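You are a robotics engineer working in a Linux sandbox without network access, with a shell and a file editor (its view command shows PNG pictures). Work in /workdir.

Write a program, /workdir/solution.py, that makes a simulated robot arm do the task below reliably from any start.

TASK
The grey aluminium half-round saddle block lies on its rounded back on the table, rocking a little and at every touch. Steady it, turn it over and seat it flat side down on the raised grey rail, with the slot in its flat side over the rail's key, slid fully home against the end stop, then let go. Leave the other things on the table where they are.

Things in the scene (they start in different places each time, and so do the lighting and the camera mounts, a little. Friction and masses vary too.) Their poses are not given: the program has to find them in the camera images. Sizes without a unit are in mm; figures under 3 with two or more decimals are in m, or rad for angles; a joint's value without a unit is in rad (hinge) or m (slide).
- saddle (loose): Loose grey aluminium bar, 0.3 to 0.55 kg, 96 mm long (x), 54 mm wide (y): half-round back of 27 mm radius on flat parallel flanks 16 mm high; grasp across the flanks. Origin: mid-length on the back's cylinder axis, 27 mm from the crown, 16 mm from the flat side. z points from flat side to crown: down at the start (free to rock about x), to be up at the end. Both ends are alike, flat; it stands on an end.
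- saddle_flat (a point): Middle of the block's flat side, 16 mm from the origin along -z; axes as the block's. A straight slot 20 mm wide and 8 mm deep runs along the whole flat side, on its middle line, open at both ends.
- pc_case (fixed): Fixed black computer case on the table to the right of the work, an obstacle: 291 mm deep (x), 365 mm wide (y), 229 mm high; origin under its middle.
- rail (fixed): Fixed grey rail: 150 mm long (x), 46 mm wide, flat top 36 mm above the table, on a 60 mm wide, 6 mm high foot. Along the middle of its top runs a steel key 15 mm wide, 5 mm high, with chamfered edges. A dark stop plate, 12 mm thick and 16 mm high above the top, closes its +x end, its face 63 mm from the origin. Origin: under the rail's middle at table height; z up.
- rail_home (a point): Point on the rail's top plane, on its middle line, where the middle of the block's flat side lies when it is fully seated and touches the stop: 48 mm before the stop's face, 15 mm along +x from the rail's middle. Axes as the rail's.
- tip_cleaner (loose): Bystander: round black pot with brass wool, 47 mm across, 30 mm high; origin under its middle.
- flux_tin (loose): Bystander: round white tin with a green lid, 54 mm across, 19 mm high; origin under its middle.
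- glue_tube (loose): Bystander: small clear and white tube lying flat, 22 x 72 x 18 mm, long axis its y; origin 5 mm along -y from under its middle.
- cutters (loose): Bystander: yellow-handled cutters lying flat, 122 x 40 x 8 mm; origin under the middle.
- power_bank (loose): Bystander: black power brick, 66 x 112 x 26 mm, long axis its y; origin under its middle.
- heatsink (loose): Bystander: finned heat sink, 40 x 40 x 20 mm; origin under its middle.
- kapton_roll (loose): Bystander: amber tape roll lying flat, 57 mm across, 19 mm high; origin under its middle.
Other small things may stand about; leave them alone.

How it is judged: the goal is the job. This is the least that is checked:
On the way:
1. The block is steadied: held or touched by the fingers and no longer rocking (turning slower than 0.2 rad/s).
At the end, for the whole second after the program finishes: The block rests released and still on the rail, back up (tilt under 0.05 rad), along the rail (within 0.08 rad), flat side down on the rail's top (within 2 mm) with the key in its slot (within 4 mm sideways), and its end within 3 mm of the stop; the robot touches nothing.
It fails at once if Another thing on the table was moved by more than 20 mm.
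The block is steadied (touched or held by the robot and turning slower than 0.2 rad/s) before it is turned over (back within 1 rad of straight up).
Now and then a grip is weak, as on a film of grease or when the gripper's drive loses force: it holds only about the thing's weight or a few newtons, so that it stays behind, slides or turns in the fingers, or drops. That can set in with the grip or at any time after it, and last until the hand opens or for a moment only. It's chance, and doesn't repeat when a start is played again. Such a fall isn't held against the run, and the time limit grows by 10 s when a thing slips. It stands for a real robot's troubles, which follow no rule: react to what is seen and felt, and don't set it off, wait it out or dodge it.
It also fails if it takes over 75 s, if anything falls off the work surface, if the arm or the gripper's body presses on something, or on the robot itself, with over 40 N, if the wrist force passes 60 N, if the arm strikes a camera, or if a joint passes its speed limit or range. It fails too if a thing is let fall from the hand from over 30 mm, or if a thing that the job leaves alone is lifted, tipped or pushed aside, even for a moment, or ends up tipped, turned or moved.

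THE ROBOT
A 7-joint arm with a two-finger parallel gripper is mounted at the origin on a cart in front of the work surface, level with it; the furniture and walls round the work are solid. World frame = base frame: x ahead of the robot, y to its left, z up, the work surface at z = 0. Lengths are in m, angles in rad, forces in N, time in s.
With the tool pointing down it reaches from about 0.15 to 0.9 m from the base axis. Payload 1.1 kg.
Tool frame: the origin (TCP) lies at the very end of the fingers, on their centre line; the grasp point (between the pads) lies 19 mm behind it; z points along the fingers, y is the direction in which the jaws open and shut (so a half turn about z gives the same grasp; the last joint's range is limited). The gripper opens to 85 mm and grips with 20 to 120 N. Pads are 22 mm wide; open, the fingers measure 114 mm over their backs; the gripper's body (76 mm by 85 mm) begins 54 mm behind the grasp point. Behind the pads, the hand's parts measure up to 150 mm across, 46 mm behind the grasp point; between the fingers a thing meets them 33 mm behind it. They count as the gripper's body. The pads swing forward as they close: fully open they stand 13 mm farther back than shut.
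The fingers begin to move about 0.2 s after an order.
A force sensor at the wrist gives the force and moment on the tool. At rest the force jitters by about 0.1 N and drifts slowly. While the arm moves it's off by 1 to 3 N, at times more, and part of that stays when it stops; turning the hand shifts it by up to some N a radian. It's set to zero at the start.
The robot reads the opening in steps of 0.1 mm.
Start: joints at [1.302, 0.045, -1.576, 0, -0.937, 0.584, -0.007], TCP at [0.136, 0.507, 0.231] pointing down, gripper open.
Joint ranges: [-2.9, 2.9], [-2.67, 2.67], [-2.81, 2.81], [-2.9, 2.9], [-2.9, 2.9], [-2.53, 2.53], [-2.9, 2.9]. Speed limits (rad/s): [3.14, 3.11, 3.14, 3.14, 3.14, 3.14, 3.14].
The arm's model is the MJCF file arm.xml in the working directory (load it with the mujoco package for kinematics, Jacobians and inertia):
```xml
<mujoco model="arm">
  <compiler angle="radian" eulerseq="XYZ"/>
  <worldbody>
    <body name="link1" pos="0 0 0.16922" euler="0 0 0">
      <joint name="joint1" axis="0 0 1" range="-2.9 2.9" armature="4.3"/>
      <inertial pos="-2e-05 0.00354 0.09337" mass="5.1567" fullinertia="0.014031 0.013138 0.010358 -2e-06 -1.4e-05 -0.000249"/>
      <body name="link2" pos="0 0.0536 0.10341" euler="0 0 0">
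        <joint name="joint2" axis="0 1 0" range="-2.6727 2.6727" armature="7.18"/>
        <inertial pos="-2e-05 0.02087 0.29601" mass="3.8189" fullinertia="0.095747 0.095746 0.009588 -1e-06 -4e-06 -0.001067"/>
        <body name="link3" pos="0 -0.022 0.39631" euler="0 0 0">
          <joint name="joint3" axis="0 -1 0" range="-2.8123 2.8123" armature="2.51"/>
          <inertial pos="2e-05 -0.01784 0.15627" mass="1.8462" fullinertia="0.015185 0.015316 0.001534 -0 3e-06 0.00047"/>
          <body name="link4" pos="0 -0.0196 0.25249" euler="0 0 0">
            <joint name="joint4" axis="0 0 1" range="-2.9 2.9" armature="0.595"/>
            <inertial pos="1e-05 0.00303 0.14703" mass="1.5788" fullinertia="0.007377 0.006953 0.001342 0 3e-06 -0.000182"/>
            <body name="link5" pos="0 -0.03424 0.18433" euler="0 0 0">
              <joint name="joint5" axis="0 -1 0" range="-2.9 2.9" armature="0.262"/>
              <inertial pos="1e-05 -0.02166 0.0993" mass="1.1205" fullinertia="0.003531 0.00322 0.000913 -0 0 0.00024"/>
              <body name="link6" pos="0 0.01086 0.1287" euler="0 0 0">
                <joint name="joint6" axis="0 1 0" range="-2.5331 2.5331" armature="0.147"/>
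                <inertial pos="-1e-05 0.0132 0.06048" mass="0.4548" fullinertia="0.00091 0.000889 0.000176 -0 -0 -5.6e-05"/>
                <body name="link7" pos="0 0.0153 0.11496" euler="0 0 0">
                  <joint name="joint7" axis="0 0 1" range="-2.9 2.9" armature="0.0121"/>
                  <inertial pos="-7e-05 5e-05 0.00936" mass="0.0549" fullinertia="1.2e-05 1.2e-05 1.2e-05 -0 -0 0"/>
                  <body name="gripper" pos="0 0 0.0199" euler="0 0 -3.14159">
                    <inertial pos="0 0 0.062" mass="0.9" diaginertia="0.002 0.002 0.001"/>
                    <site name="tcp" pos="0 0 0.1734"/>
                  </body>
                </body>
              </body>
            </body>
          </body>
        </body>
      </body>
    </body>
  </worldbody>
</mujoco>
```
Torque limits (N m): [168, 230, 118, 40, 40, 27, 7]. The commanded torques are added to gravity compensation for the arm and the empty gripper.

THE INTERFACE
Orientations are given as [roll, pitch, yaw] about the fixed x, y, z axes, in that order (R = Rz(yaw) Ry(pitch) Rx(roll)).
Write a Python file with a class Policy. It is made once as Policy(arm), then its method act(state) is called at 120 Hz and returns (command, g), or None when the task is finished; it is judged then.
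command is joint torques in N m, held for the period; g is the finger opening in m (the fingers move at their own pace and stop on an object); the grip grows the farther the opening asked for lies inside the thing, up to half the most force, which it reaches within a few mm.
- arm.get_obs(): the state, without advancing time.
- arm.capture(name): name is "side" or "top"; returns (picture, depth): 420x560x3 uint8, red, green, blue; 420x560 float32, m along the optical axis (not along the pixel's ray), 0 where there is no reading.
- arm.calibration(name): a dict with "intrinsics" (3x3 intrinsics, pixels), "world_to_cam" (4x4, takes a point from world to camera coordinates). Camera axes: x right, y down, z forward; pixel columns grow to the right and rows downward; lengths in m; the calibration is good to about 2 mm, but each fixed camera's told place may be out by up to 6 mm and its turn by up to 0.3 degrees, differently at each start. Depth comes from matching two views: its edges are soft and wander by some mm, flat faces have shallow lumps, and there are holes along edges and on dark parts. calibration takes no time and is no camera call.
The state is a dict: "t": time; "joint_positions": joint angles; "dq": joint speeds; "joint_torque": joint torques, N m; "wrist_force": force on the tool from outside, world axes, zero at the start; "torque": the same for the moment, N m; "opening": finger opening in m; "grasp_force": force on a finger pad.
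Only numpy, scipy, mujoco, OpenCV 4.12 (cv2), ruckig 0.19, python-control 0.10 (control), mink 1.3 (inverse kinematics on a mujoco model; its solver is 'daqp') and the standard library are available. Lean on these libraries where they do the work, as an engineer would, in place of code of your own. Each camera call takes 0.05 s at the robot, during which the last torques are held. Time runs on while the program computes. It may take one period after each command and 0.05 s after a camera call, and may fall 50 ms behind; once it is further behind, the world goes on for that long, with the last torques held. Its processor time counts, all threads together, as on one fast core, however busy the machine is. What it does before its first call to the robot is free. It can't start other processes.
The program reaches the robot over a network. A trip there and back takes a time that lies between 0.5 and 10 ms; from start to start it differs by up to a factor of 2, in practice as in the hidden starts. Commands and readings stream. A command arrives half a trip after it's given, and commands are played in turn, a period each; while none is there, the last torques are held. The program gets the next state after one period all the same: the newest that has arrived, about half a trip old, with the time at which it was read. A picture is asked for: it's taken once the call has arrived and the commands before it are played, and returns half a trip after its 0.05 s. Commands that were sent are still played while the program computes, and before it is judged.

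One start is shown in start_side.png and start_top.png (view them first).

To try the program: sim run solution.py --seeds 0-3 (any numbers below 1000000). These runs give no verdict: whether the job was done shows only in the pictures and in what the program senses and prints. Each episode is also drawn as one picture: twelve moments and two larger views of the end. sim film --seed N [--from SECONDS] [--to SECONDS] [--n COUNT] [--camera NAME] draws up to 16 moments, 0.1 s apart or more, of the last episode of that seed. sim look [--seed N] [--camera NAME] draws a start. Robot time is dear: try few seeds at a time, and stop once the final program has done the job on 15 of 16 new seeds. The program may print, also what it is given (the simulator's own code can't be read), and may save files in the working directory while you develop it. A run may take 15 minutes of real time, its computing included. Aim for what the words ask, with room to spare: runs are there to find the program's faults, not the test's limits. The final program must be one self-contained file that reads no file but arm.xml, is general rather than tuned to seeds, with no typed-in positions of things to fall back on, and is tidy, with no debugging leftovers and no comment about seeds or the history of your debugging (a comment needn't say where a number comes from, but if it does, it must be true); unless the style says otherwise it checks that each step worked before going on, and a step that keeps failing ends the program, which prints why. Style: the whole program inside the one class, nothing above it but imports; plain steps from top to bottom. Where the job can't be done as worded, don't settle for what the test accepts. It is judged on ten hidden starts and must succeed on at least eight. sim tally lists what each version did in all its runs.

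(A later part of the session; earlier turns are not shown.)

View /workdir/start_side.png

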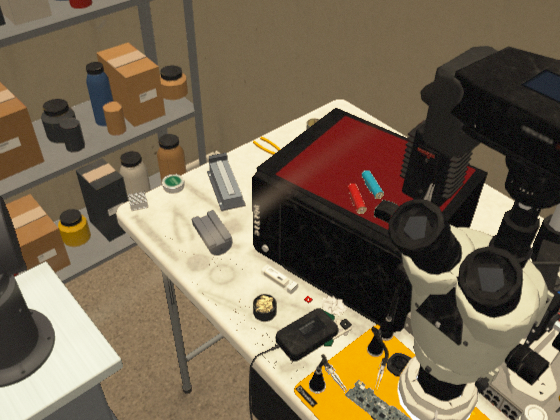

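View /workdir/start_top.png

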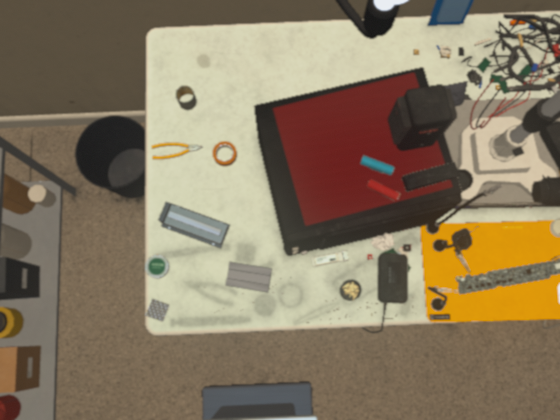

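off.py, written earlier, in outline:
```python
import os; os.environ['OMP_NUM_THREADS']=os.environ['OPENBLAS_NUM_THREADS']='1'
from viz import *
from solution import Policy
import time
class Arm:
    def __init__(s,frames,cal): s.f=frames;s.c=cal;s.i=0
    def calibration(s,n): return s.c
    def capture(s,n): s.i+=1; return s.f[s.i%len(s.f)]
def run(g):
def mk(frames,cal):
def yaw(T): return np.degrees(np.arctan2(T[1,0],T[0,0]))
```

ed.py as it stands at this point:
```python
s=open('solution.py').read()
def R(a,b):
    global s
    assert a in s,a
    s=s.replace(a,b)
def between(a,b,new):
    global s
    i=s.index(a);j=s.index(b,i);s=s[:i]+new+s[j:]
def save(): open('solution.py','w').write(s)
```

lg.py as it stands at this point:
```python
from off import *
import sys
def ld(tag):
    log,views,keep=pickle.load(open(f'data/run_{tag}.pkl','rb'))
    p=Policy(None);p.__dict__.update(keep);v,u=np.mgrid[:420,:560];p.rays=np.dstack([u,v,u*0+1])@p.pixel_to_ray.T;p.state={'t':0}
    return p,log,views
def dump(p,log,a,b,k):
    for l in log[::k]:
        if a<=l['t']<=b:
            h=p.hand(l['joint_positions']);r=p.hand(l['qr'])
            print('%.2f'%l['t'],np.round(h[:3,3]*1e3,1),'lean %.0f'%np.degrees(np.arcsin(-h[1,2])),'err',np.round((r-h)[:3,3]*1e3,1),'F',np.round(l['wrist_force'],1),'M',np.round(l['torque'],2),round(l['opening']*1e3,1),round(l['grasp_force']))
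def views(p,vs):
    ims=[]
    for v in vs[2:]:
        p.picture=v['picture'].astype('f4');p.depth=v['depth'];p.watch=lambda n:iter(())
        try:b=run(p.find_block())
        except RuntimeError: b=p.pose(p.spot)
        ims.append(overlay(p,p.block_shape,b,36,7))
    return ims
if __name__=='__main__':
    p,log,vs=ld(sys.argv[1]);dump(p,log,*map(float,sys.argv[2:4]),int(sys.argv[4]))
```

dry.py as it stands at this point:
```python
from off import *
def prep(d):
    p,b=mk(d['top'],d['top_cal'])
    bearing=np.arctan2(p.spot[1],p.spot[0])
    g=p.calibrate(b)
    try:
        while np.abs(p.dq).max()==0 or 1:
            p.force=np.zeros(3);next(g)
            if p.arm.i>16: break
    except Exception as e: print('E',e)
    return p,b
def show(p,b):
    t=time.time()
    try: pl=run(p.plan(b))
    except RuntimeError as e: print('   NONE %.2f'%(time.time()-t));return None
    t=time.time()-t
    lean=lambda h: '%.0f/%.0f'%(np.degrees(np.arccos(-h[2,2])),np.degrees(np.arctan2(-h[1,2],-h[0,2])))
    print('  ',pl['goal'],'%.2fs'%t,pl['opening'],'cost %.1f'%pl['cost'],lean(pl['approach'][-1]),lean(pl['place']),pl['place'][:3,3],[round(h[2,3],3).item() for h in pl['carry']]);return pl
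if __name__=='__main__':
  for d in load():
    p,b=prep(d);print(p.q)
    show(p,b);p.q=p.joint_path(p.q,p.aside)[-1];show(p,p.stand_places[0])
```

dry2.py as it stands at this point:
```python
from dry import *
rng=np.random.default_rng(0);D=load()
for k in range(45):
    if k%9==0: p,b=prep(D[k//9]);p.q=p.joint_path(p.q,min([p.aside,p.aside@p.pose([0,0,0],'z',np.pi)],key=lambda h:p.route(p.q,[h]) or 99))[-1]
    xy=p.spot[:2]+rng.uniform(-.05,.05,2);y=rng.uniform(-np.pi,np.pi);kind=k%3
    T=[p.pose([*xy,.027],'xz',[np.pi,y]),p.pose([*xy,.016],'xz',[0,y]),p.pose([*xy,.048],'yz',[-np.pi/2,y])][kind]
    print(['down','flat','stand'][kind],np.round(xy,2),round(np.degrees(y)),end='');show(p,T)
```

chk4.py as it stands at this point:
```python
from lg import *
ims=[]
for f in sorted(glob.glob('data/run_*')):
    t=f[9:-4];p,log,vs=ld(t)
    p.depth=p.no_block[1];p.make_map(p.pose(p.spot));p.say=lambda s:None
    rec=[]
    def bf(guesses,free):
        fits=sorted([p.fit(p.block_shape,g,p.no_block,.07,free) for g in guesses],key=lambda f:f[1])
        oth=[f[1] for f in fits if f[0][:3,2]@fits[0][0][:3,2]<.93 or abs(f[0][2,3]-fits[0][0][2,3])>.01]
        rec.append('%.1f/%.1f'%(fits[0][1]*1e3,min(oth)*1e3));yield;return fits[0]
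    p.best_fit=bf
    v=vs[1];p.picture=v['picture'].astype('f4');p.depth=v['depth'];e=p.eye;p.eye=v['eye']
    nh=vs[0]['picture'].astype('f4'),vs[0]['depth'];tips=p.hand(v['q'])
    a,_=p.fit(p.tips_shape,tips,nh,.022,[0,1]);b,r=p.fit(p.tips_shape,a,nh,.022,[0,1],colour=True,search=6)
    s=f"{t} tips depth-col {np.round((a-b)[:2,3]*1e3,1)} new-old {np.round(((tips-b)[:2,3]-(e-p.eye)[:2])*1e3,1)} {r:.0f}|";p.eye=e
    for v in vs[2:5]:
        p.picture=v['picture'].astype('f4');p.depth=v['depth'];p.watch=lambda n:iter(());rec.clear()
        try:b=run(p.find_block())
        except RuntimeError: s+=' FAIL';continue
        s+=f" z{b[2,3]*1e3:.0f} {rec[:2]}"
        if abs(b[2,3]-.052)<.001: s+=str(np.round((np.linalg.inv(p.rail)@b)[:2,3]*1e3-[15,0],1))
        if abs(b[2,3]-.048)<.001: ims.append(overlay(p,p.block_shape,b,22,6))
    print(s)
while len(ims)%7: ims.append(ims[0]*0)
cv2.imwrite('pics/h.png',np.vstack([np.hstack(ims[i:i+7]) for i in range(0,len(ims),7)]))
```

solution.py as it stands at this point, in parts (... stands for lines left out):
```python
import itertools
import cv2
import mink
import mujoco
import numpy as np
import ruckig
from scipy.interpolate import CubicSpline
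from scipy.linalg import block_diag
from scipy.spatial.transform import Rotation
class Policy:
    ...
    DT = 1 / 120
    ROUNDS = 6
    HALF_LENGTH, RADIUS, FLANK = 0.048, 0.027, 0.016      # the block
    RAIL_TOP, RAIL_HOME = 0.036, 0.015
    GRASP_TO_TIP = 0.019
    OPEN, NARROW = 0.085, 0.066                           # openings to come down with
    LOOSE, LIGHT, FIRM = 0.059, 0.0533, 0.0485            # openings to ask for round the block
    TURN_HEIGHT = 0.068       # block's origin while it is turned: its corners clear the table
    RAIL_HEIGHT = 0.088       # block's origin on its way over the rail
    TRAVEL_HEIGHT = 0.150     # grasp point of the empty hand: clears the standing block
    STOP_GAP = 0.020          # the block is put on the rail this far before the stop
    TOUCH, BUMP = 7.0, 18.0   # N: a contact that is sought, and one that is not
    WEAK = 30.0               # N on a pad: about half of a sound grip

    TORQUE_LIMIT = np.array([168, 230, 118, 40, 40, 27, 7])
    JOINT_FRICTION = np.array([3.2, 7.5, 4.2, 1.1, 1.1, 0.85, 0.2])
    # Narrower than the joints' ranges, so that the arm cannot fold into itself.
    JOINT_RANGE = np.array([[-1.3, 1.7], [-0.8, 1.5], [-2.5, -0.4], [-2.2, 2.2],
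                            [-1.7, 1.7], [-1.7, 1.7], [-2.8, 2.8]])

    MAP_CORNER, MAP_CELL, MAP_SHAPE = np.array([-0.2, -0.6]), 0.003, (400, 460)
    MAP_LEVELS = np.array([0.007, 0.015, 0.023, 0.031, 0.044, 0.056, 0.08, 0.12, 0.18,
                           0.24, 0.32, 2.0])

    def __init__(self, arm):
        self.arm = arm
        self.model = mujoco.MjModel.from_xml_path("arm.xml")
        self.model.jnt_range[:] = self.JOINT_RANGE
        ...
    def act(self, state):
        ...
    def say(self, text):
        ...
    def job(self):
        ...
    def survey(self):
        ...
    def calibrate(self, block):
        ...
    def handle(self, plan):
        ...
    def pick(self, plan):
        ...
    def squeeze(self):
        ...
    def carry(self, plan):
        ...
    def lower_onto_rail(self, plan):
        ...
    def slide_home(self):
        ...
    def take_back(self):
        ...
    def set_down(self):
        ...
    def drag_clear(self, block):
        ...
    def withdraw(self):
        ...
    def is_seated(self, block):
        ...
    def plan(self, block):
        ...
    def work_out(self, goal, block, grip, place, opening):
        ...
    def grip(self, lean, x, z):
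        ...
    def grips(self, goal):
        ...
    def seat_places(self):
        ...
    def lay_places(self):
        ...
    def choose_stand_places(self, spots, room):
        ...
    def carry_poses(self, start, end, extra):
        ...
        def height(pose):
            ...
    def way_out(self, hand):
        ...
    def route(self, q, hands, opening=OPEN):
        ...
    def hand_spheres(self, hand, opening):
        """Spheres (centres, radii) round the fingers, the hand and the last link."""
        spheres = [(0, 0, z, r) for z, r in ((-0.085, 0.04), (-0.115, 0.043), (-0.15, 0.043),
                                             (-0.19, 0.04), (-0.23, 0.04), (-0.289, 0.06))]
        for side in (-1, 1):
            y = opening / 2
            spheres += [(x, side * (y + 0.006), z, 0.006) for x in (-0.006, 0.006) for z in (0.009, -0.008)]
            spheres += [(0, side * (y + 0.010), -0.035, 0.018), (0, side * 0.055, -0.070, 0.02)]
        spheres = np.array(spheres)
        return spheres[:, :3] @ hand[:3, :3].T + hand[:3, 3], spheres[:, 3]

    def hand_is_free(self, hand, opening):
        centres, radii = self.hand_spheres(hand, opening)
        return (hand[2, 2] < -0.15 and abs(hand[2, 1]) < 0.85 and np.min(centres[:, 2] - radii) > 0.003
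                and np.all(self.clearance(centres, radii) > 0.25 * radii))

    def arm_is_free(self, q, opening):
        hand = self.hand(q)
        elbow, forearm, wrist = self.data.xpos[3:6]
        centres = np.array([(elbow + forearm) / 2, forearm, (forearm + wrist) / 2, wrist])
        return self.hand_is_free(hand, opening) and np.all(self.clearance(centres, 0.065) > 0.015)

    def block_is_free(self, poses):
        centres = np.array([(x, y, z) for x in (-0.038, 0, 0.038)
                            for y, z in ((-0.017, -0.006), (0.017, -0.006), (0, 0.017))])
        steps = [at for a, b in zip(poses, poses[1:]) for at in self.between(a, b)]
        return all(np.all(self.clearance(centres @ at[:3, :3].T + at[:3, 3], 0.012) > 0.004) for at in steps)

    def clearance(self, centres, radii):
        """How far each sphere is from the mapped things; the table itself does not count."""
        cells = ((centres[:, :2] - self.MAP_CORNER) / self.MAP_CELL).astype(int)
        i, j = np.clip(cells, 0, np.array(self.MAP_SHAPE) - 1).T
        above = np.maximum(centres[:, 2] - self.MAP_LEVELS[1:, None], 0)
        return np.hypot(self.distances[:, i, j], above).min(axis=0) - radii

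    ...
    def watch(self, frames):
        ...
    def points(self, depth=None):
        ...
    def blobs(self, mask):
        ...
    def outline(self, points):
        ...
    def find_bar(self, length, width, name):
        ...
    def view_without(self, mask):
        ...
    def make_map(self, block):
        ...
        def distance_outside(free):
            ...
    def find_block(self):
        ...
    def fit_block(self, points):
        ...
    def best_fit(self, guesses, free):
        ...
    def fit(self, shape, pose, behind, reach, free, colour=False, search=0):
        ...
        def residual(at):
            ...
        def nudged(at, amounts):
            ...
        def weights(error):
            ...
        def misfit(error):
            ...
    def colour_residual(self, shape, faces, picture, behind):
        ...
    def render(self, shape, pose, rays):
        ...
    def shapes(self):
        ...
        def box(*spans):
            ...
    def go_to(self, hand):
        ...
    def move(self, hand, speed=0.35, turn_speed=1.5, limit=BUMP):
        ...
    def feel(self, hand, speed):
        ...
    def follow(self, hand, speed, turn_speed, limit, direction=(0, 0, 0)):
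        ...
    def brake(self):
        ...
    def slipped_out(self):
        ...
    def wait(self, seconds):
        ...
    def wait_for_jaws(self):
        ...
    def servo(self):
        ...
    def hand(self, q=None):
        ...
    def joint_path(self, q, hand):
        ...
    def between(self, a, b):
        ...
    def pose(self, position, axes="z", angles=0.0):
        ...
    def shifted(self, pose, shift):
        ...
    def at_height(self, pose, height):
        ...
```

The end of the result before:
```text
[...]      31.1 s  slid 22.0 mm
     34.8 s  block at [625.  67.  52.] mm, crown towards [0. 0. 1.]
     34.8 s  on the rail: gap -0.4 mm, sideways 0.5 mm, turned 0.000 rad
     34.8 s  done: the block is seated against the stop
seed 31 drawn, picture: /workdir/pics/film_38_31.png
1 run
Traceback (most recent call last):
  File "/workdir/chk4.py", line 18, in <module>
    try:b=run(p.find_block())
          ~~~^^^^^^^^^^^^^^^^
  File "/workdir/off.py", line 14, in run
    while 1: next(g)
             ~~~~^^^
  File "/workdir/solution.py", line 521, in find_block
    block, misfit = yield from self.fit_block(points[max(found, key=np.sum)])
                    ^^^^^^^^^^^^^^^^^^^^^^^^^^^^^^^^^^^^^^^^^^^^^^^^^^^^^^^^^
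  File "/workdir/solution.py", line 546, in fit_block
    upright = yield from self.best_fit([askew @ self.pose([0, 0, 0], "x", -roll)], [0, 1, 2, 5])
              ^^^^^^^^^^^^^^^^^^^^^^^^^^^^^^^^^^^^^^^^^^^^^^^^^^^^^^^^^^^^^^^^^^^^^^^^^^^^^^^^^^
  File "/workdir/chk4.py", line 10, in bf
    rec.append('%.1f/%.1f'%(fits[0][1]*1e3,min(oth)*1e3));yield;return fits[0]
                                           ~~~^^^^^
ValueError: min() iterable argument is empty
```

```bash
cd /workdir; sed -i 's/min(oth)\*1e3/min(oth+[1])*1e3/' chk4.py; cat > links.py <<'E'
from off import *
import mujoco
log,caps=pickle.load(open(sorted(glob.glob('data/t1*'))[-1],'rb'))
p=Policy(None);pts={k:[] for k in (3,4,5,6,7)}
for c in caps[1:]:
  for cam in('top','side'):
    d=c[cam][1];d0=caps[0][cam][1];m=(d>0)&((d0-d>.06))
    lo=cv2.erode(np.where(d>0,d,9).astype('f4'),np.ones((3,3)));hi=cv2.dilate(d,np.ones((3,3)));m&=(hi-lo<.025)
    P=cloud(d,c[cam+'_cal'])[m];h=p.hand(c['st']['joint_positions']);X=p.data.xpos.copy();Rm=p.data.xmat.reshape(-1,3,3).copy()
    J=[X[3],X[4],X[5],X[6],X[7],h[:3,3]]
    D=[]
    for a,b in zip(J,J[1:]):
        t=np.clip((P-a)@(b-a)/((b-a)@(b-a)),0,1);D.append(np.linalg.norm(P-a-t[:,None]*(b-a),axis=1))
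    D=np.array(D)
    for i,k in enumerate(pts):
        s=(D[i]<=D.min(0)+1e-6)&(D[i]<.13);pts[k].append((P[s]-X[k])@Rm[k])
rows=[]
for ax in (0,1):
  r=[]
  for k in pts:
    Q=np.vstack(pts[k]);im=np.full((760,360,3),255,'u1')
    for v in np.arange(-.08,.081,.02): cv2.line(im,(int(180+v*2000),0),(int(180+v*2000),760),(200,200,255) if abs(v)>1e-6 else (0,0,255))
    for v in np.arange(-.05,.31,.05): cv2.line(im,(0,int(600-v*2000)),(360,int(600-v*2000)),(200,255,200) if abs(v)>1e-6 else (0,200,0))
    u=(180+Q[:,ax]*2000).astype(int);w=(600-Q[:,2]*2000).astype(int);s=(u>=0)&(u<360)&(w>=0)&(w<760);im[w[s],u[s]]=0
    cv2.putText(im,f'link{k} {"xy"[ax]}z',(5,20),0,.6,(255,0,0));r.append(im)
  rows.append(np.hstack(r))
cv2.imwrite('pics/h.png',np.vstack(rows))
E
python links.py; sim film --seed 30 --from 23 --to 24.2 --n 4 --camera top
```

View /workdir/pics/h.png

View /workdir/pics/film_37_30.png

```text
picture: /workdir/pics/part_1_30.png
```

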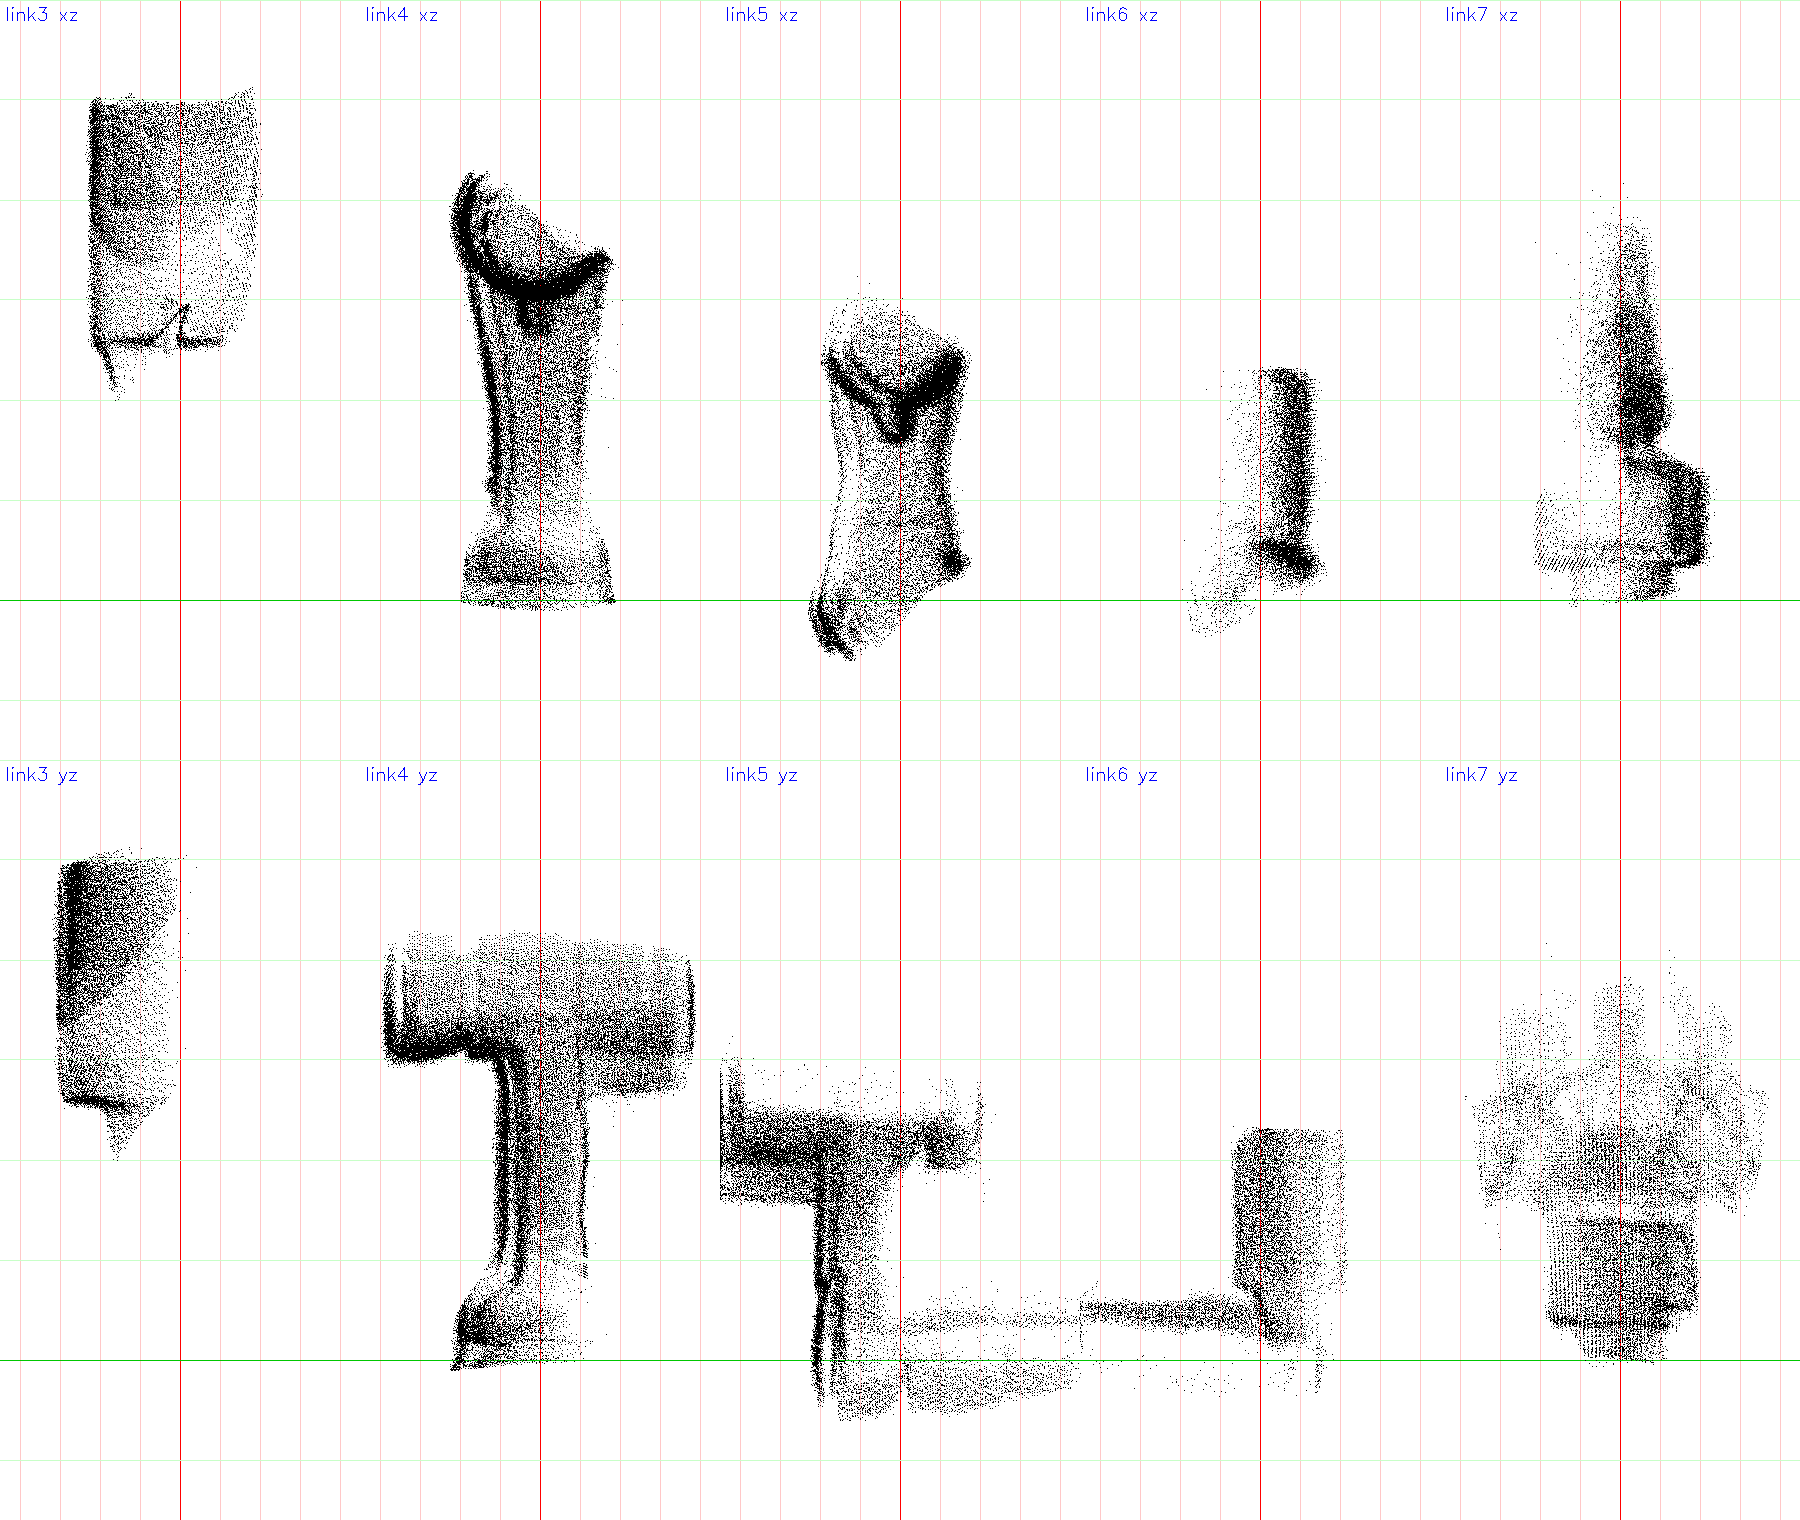

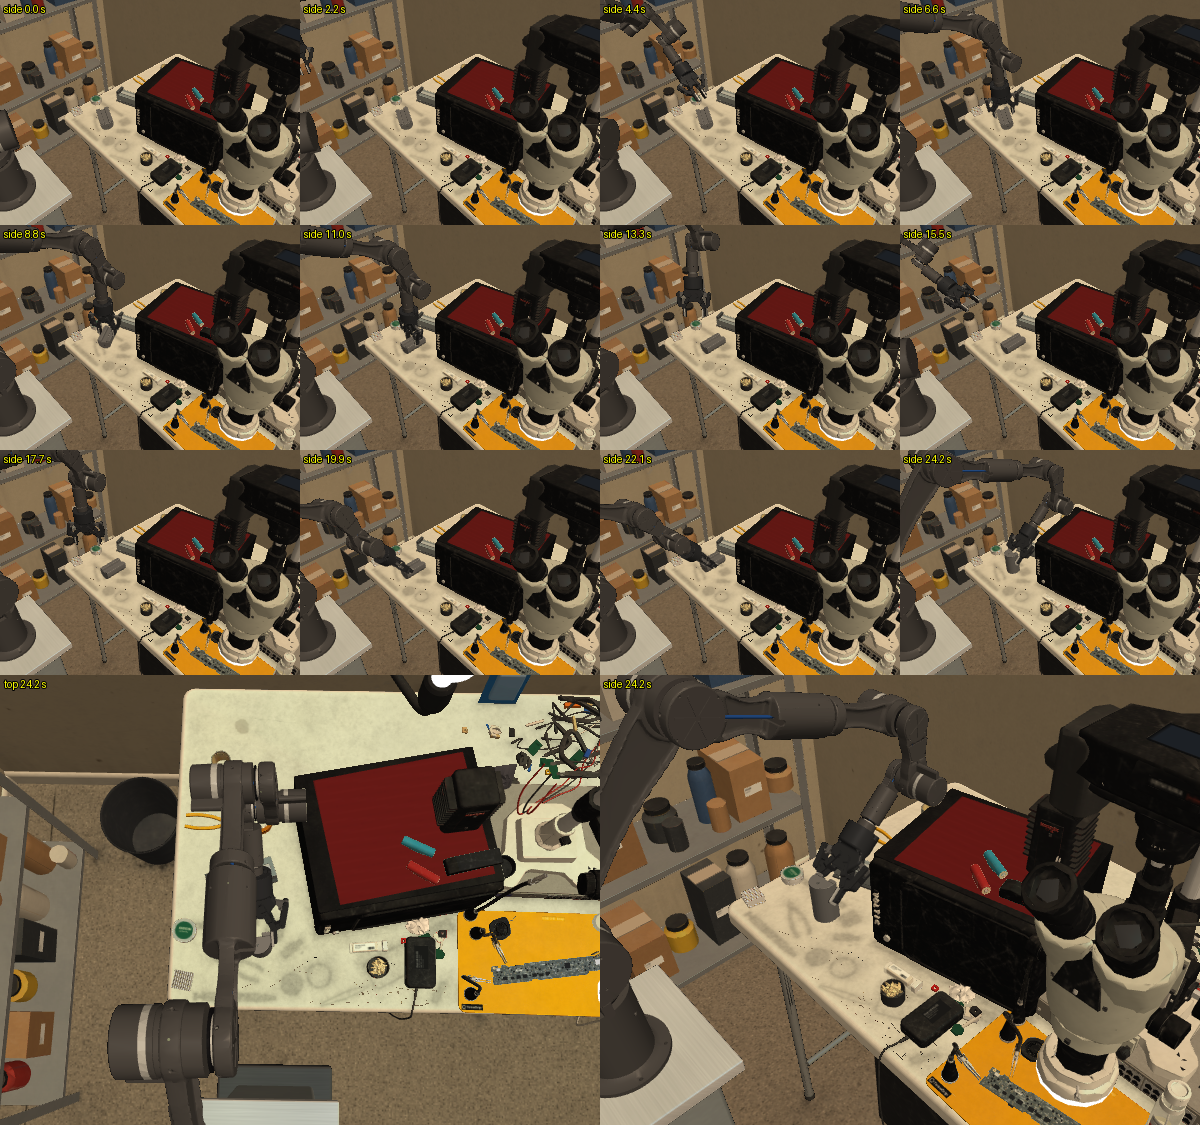

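```bash
cd /workdir; cat >> links.py <<'E'
for k,z in((4,.184),(5,.1287)):
    Q=np.vstack(pts[k]);s=abs(Q[:,2]-z)<.03;print(k,np.percentile(Q[s,1],[.1,99.9]))
E
python links.py; python - <<'E'
from ed import *
between("    def arm_is_free","    def block_is_free",'''    def arm_is_free(self, q, opening):
        hand = self.hand(q)
        links = self.ARM_SPHERES[:, 0].astype(int)
        frames = self.data.xmat[links].reshape(-1, 3, 3)
        centres = self.data.xpos[links] + np.einsum("nij,nj->ni", frames, self.ARM_SPHERES[:, 1:])
        return (self.hand_is_free(hand, opening) and centres[:, 2].min() > 0.065
                and np.all(self.clearance(centres, 0.05) > 0.02))

''')
R('''
    MAP_CORNER''','''    # Link and centre of 50 mm spheres round the forearm and the two long wrist motors.
    ARM_SPHERES = np.array([[3, 0, -0.02, 0.15], [4, 0, 0, 0], [4, 0, 0, 0.09], [4, 0, -0.05, 0.184],
                            [4, 0, 0, 0.18], [4, 0, 0.05, 0.18], [5, 0, -0.025, 0.06],
                            [5, 0, -0.075, 0.125], [5, 0, -0.03, 0.125], [5, 0, 0.015, 0.129]])

    MAP_CORNER''')
R("(-0.19, 0.04), (-0.23, 0.04), (-0.289, 0.06))","(-0.19, 0.035), (-0.23, 0.035), (-0.289, 0.06))")
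R("spheres += [(0, side * (y + 0.010), -0.035, 0.018), (0, side * 0.055, -0.070, 0.02)]","spheres += [(0, side * (y + 0.010), -0.035, 0.018)]\n            spheres += [(0, side * 0.055, z, 0.02) for z in (-0.06, -0.085)]")
save()
E
cat > clr.py <<'E'
from lg import *
for f in sorted(glob.glob('data/run_*'))[int(sys.argv[1]):]:
    t=f[9:-4];p,log,vs=ld(t);p.depth=p.no_block[1];p.make_map(p.pose(p.spot));best=(9,);bh=(9,)
    for l in log[::6]:
        h=p.hand(l['joint_positions']);L=p.ARM_SPHERES[:,0].astype(int)
        c=p.data.xpos[L]+np.einsum('nij,nj->ni',p.data.xmat[L].reshape(-1,3,3),p.ARM_SPHERES[:,1:]);d=p.clearance(c,.05)
        best=min(best,(round(d.min()*1e3),int(d.argmin()),round(l['t'],1)))
        cs,r=p.hand_spheres(h,.085);d=p.clearance(cs[:6],r[:6]);bh=min(bh,(round(d.min()*1e3),int(d.argmin()),round(l['t'],1)))
    print(t,'arm',best,'hand',bh)
E
python clr.py 0; python dry.py 2>&1 | grep -v "^\["; python chk4.py | cut -d'|' -f2 | grep -E "z(4[^8]|5[^2])|FAIL"
```

```text
4 [-0.0783  0.0771]
5 [-0.0936  0.041 ]
15698541 arm (9,) hand (9,)
15698542 arm (9,) hand (9,)
15932715 arm (9,) hand (9,)
15932790 arm (9,) hand (9,)
15932858 arm (9,) hand (9,)
15933132 arm (9,) hand (9,)
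16060050 arm (9,) hand (9,)
16082510 arm (9,) hand (9,)
16544436 arm (9,) hand (9,)
16544447 arm (9,) hand (9,)
16544595 arm (9,) hand (9,)
16681574 arm (9,) hand (9,)
16813041 arm (9,) hand (9,)
16930647 arm (9,) hand (9,)
17055423 arm (9,) hand (9,)
17216746 arm (9,) hand (9,)
17331870 arm (9,) hand (9,)
17440110 arm (9,) hand (9,)
17579199 arm (9,) hand (9,)
17756786 arm (9,) hand (9,)
17894287 arm (9,) hand (9,)
17984415 arm (9,) hand (9,)
18095786 arm (9,) hand (9,)
18492991 arm (9,) hand (9,)
   stand 0.05s 0.085 cost 2.4 60/72 30/-96 [0.4609 0.0105 0.067 ] [0.074, 0.087]
   seat 0.27s 0.085 cost 5.3 75/84 15/70 [0.6198 0.0758 0.052 ] [0.068, 0.088, 0.088]
   stand 0.18s 0.085 cost 2.4 60/71 30/-98 [0.4607 0.0256 0.067 ] [0.074, 0.087]
   seat 0.32s 0.085 cost 3.1 75/82 15/-70 [0.6036 0.1091 0.052 ] [0.068, 0.088, 0.088]
   stand 0.14s 0.085 cost 2.7 60/66 30/-92 [0.4463 0.0105 0.067 ] [0.074, 0.087]
   seat 0.19s 0.085 cost 7.1 75/88 15/94 [0.584  0.0538 0.052 ] [0.068, 0.088, 0.088]
   stand 0.15s 0.085 cost 2.6 60/66 30/-99 [0.4605 0.0106 0.067 ] [0.074, 0.087]
   seat 0.21s 0.085 cost 3.0 75/81 15/-78 [0.6016 0.0613 0.052 ] [0.068, 0.088, 0.088]
   stand 0.10s 0.085 cost 2.4 60/76 30/-94 [0.4461 0.0105 0.067 ] [0.074, 0.087]
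   seat 0.18s 0.085 cost 5.5 75/86 15/83 [0.5958 0.0499 0.052 ] [0.068, 0.088, 0.088]
   stand 0.08s 0.085 cost 2.4 60/75 30/-111 [0.4594 0.0109 0.067 ] [0.074, 0.087]
   seat 0.30s 0.085 cost 7.3 68/69 22/74 [0.6284 0.0883 0.052 ] [0.068, 0.088, 0.088]
   stand 0.09s 0.085 cost 2.5 60/70 30/-113 [ 0.4442 -0.004   0.067 ] [0.074, 0.087]
   seat 0.34s 0.085 cost 7.0 68/67 22/85 [0.6046 0.0642 0.052 ] [0.068, 0.088, 0.088]
   stand 0.08s 0.085 cost 2.2 60/79 30/-111 [0.4744 0.0109 0.067 ] [0.074, 0.087]
   seat 0.15s 0.085 cost 3.2 75/69 15/-72 [0.6219 0.0542 0.052 ] [0.068, 0.088, 0.088]
   stand 0.21s 0.085 cost 2.2 60/80 30/-101 [ 0.4453 -0.0044  0.067 ] [0.074, 0.087]
   seat 0.16s 0.085 cost 3.1 75/79 15/-69 [0.5983 0.0514 0.052 ] [0.068, 0.088, 0.088]
   stand 0.06s 0.085 cost 2.1 60/84 30/-109 [0.4745 0.0258 0.067 ] [0.074, 0.087]
   seat 0.16s 0.085 cost 3.2 75/71 15/-77 [0.6307 0.0634 0.052 ] [0.068, 0.088, 0.088]
   stand 0.07s 0.085 cost 2.2 60/85 30/-90 [0.4465 0.0105 0.067 ] [0.074, 0.087]
   seat 0.15s 0.085 cost 2.9 75/90 15/-69 [0.5914 0.0614 0.052 ] [0.068, 0.088, 0.088]
   stand 0.41s 0.085 cost 2.6 60/66 30/-90 [0.4465 0.0255 0.067 ] [0.074, 0.087]
   seat 0.16s 0.085 cost 5.4 75/79 15/71 [0.6015 0.0538 0.052 ] [0.068, 0.088, 0.088]
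```

```bash
cd /workdir; sed -i 's/best=(9,);bh=(9,)/best=(999,);bh=(999,)/' clr.py; python clr.py 0
cat > why.py <<'E'
from dry import *
for d in load():
    p,b=prep(d);q=p.joint_path(p.q,min([p.aside,p.aside@p.pose([0,0,0],'z',np.pi)],key=lambda h:p.route(p.q,[h]) or 99))[-1]
    s=''
    for lean in (15,):
      for pt in (0,np.pi):
        for ht in (0,np.pi):
            end=p.seat_places()[0]@p.pose([0,0,0],'z',pt)@p.grip(lean,0,0)@p.pose([0,0,0],'z',ht)
            if end[1,2]<0: continue
            for nm,h in (('end',end),('out',p.way_out(end)[0]),('top',p.way_out(end)[-1])):
                path=p.joint_path(q,h)
                if path is None: continue
                p.hand(path[-1]);L=p.ARM_SPHERES[:,0].astype(int)
                c=p.data.xpos[L]+np.einsum('nij,nj->ni',p.data.xmat[L].reshape(-1,3,3),p.ARM_SPHERES[:,1:]);dd=p.clearance(c,.05)
                cs,r=p.hand_spheres(h,.085);e=p.clearance(cs,r)-.25*r
                s+=f' {nm} arm {dd.min()*1e3:.0f} hand {e.min()*1e3:.0f}({e.argmin()})'
            s+=' |'
    print(s)
E
python why.py
```

```text
15698541 arm (26, 7, 23.7) hand (23, 2, 10.8)
15698542 arm (20, 7, 21.8) hand (20, 2, 11.2)
15932715 arm (18, 7, 21.5) hand (25, 2, 11.0)
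15932790 arm (17, 8, 27.5) hand (19, 2, 11.4)
15932858 arm (32, 7, 21.4) hand (30, 1, 11.3)
15933132 arm (21, 7, 22.1) hand (14, 0, 6.2)
16060050 arm (18, 7, 23.2) hand (25, 0, 6.1)
16082510 arm (21, 7, 21.9) hand (12, 1, 15.9)
16544436 arm (18, 7, 22.1) hand (22, 1, 16.2)
16544447 arm (19, 7, 22.0) hand (22, 1, 16.1)
16544595 arm (20, 7, 22.3) hand (18, 2, 11.3)
16681574 arm (18, 7, 31.2) hand (21, 2, 20.4)
16813041 arm (44, 7, 25.2) hand (25, 1, 15.8)
16930647 arm (46, 9, 10.2) hand (22, 2, 11.3)
17055423 arm (30, 7, 27.9) hand (14, 0, 6.0)
17216746 arm (43, 9, 10.0) hand (24, 1, 16.0)
17331870 arm (58, 7, 20.3) hand (21, 1, 16.2)
17440110 arm (21, 7, 23.9) hand (16, 1, 16.1)
17579199 arm (46, 9, 10.4) hand (22, 0, 6.1)
17756786 arm (52, 7, 34.1) hand (21, 1, 23.7)
17894287 arm (20, 7, 23.0) hand (17, 1, 16.1)
17984415 arm (54, 7, 20.9) hand (19, 0, 6.2)
18095786 arm (33, 7, 34.2) hand (15, 1, 16.2)
18492991 arm (19, 7, 29.8) hand (21, 1, 16.4)
 end arm 19 hand 20(15) out arm 82 hand 59(2) top arm 117 hand 68(1) | |
 end arm 23 hand 20(13) out arm 84 hand 59(13) top arm 119 hand 88(2) | |
 end arm 20 hand 19(13) out arm 82 hand 41(2) top arm 112 hand 50(1) | |
 end arm 20 hand 19(15) out arm 83 hand 35(2) top arm 81 hand 45(1) | |
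 end arm 19 hand 20(15) out arm 81 hand 34(2) top arm 117 hand 43(1) | |
 end arm 19 hand 18(6) out arm 81 hand 59(6) top arm 114 hand 76(1) | |
 end arm 19 hand 16(6) out arm 81 hand 43(2) top arm 106 hand 52(1) | |
 end arm 21 hand 18(13) out arm 77 hand 29(2) top arm 75 hand 39(1) | |
 end arm 22 hand 18(13) out arm 83 hand 34(2) top arm 83 hand 44(1) | end arm 22 hand 18(8) out arm 83 hand 34(2) top arm 83 hand 44(1) |
 end arm 20 hand 16(13) out arm 74 hand 39(2) top arm 74 hand 46(1) | |
 end arm 22 hand 18(15) out arm 85 hand 41(2) top arm 89 hand 48(1) | end arm 22 hand 18(6) out arm 85 hand 41(2) top arm 89 hand 48(1) |
 end arm 19 hand 18(15) out arm 81 hand 41(2) top arm 117 hand 49(1) | |
```

```bash
cd /workdir; sed -i 's/self.clearance(centres, 0.05) > 0.02))/self.clearance(centres, 0.05) > 0.012))/' solution.py; python dry.py 2>&1 | grep seat; python dry2.py 2>&1 | awk '{print $1,$5,$6}' | grep -c NONE
sed -n '/^_Log=Policy/,$p' inj_R.py > tailR.txt; (cat solution.py devtail.py; echo; cat tailR.txt) > inj_R.py; sim run inj_R.py --seeds 30-30; python clr.py -1
```

```text
   seat 0.17s 0.085 cost 2.5 75/84 15/-110 [0.6198 0.0758 0.052 ] [0.068, 0.088, 0.088]
   seat 0.21s 0.085 cost 3.1 75/82 15/-70 [0.6036 0.1091 0.052 ] [0.068, 0.088, 0.088]
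   seat 0.15s 0.085 cost 2.7 75/88 15/-86 [0.584  0.0538 0.052 ] [0.068, 0.088, 0.088]
   seat 0.17s 0.085 cost 3.0 75/81 15/-78 [0.6016 0.0613 0.052 ] [0.068, 0.088, 0.088]
   seat 0.16s 0.085 cost 2.7 75/86 15/-97 [0.5958 0.0499 0.052 ] [0.068, 0.088, 0.088]
   seat 0.15s 0.085 cost 2.8 75/69 15/-106 [0.6284 0.0883 0.052 ] [0.068, 0.088, 0.088]
   seat 0.14s 0.085 cost 3.0 75/67 15/-95 [0.6046 0.0642 0.052 ] [0.068, 0.088, 0.088]
   seat 0.19s 0.085 cost 3.2 75/69 15/-72 [0.6219 0.0542 0.052 ] [0.068, 0.088, 0.088]
   seat 0.23s 0.085 cost 3.1 75/79 15/-69 [0.5983 0.0514 0.052 ] [0.068, 0.088, 0.088]
   seat 0.23s 0.085 cost 3.2 75/71 15/-77 [0.6307 0.0634 0.052 ] [0.068, 0.088, 0.088]
   seat 0.23s 0.085 cost 2.9 75/90 15/-69 [0.5914 0.0614 0.052 ] [0.068, 0.088, 0.088]
   seat 0.24s 0.085 cost 2.6 75/79 15/-109 [0.6015 0.0538 0.052 ] [0.068, 0.088, 0.088]
0
seed 30: ran (61.0 s, 1.35 s of it while the program computed)
  peaks (forces smoothed over 0.04 s; joint_speed as a share of its limit): {'wrist_N': 18.2, 'joint_speed': 0.54}
  printed:
    tag 18858654
      3.5 s  camera corrected by [5.2 1.5] mm
      3.7 s  going to lay the block
      7.2 s  gripped 51.5 mm with 63 N
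     10.7 s  lowered 40.2 mm
     15.4 s  block at [478.  13.  27.] mm, crown towards [ 0. -0. -1.]
     15.8 s  going to stand the block
     21.1 s  gripped 53.1 mm with 63 N
     28.3 s  lowered 18.9 mm
     31.3 s  block at [477.  15.  48.] mm, crown towards [ 0.75 -0.66  0.  ]
     31.4 s  going to stand the block
     37.2 s  gripped 53.2 mm with 64 N
     42.2 s  lowered 19.7 mm
     45.7 s  block at [477.  14.  48.] mm, crown towards [0.37 0.93 0.  ]
     45.8 s  going to seat the block
     49.4 s  gripped 52.6 mm with 66 N
     54.3 s  touched down -0.7 mm from the expected height
     55.5 s  slid 21.8 mm
     59.4 s  block at [623.  73.  52.] mm, crown towards [0. 0. 1.]
     59.4 s  on the rail: gap -0.7 mm, sideways 1.3 mm, turned -0.001 rad
     59.4 s  done: the block is seated against the stop
seed 30 drawn, picture: /workdir/pics/film_39_30.png
1 run
18858654 arm (21, 7, 54.2) hand (24, 1, 47.9)
```

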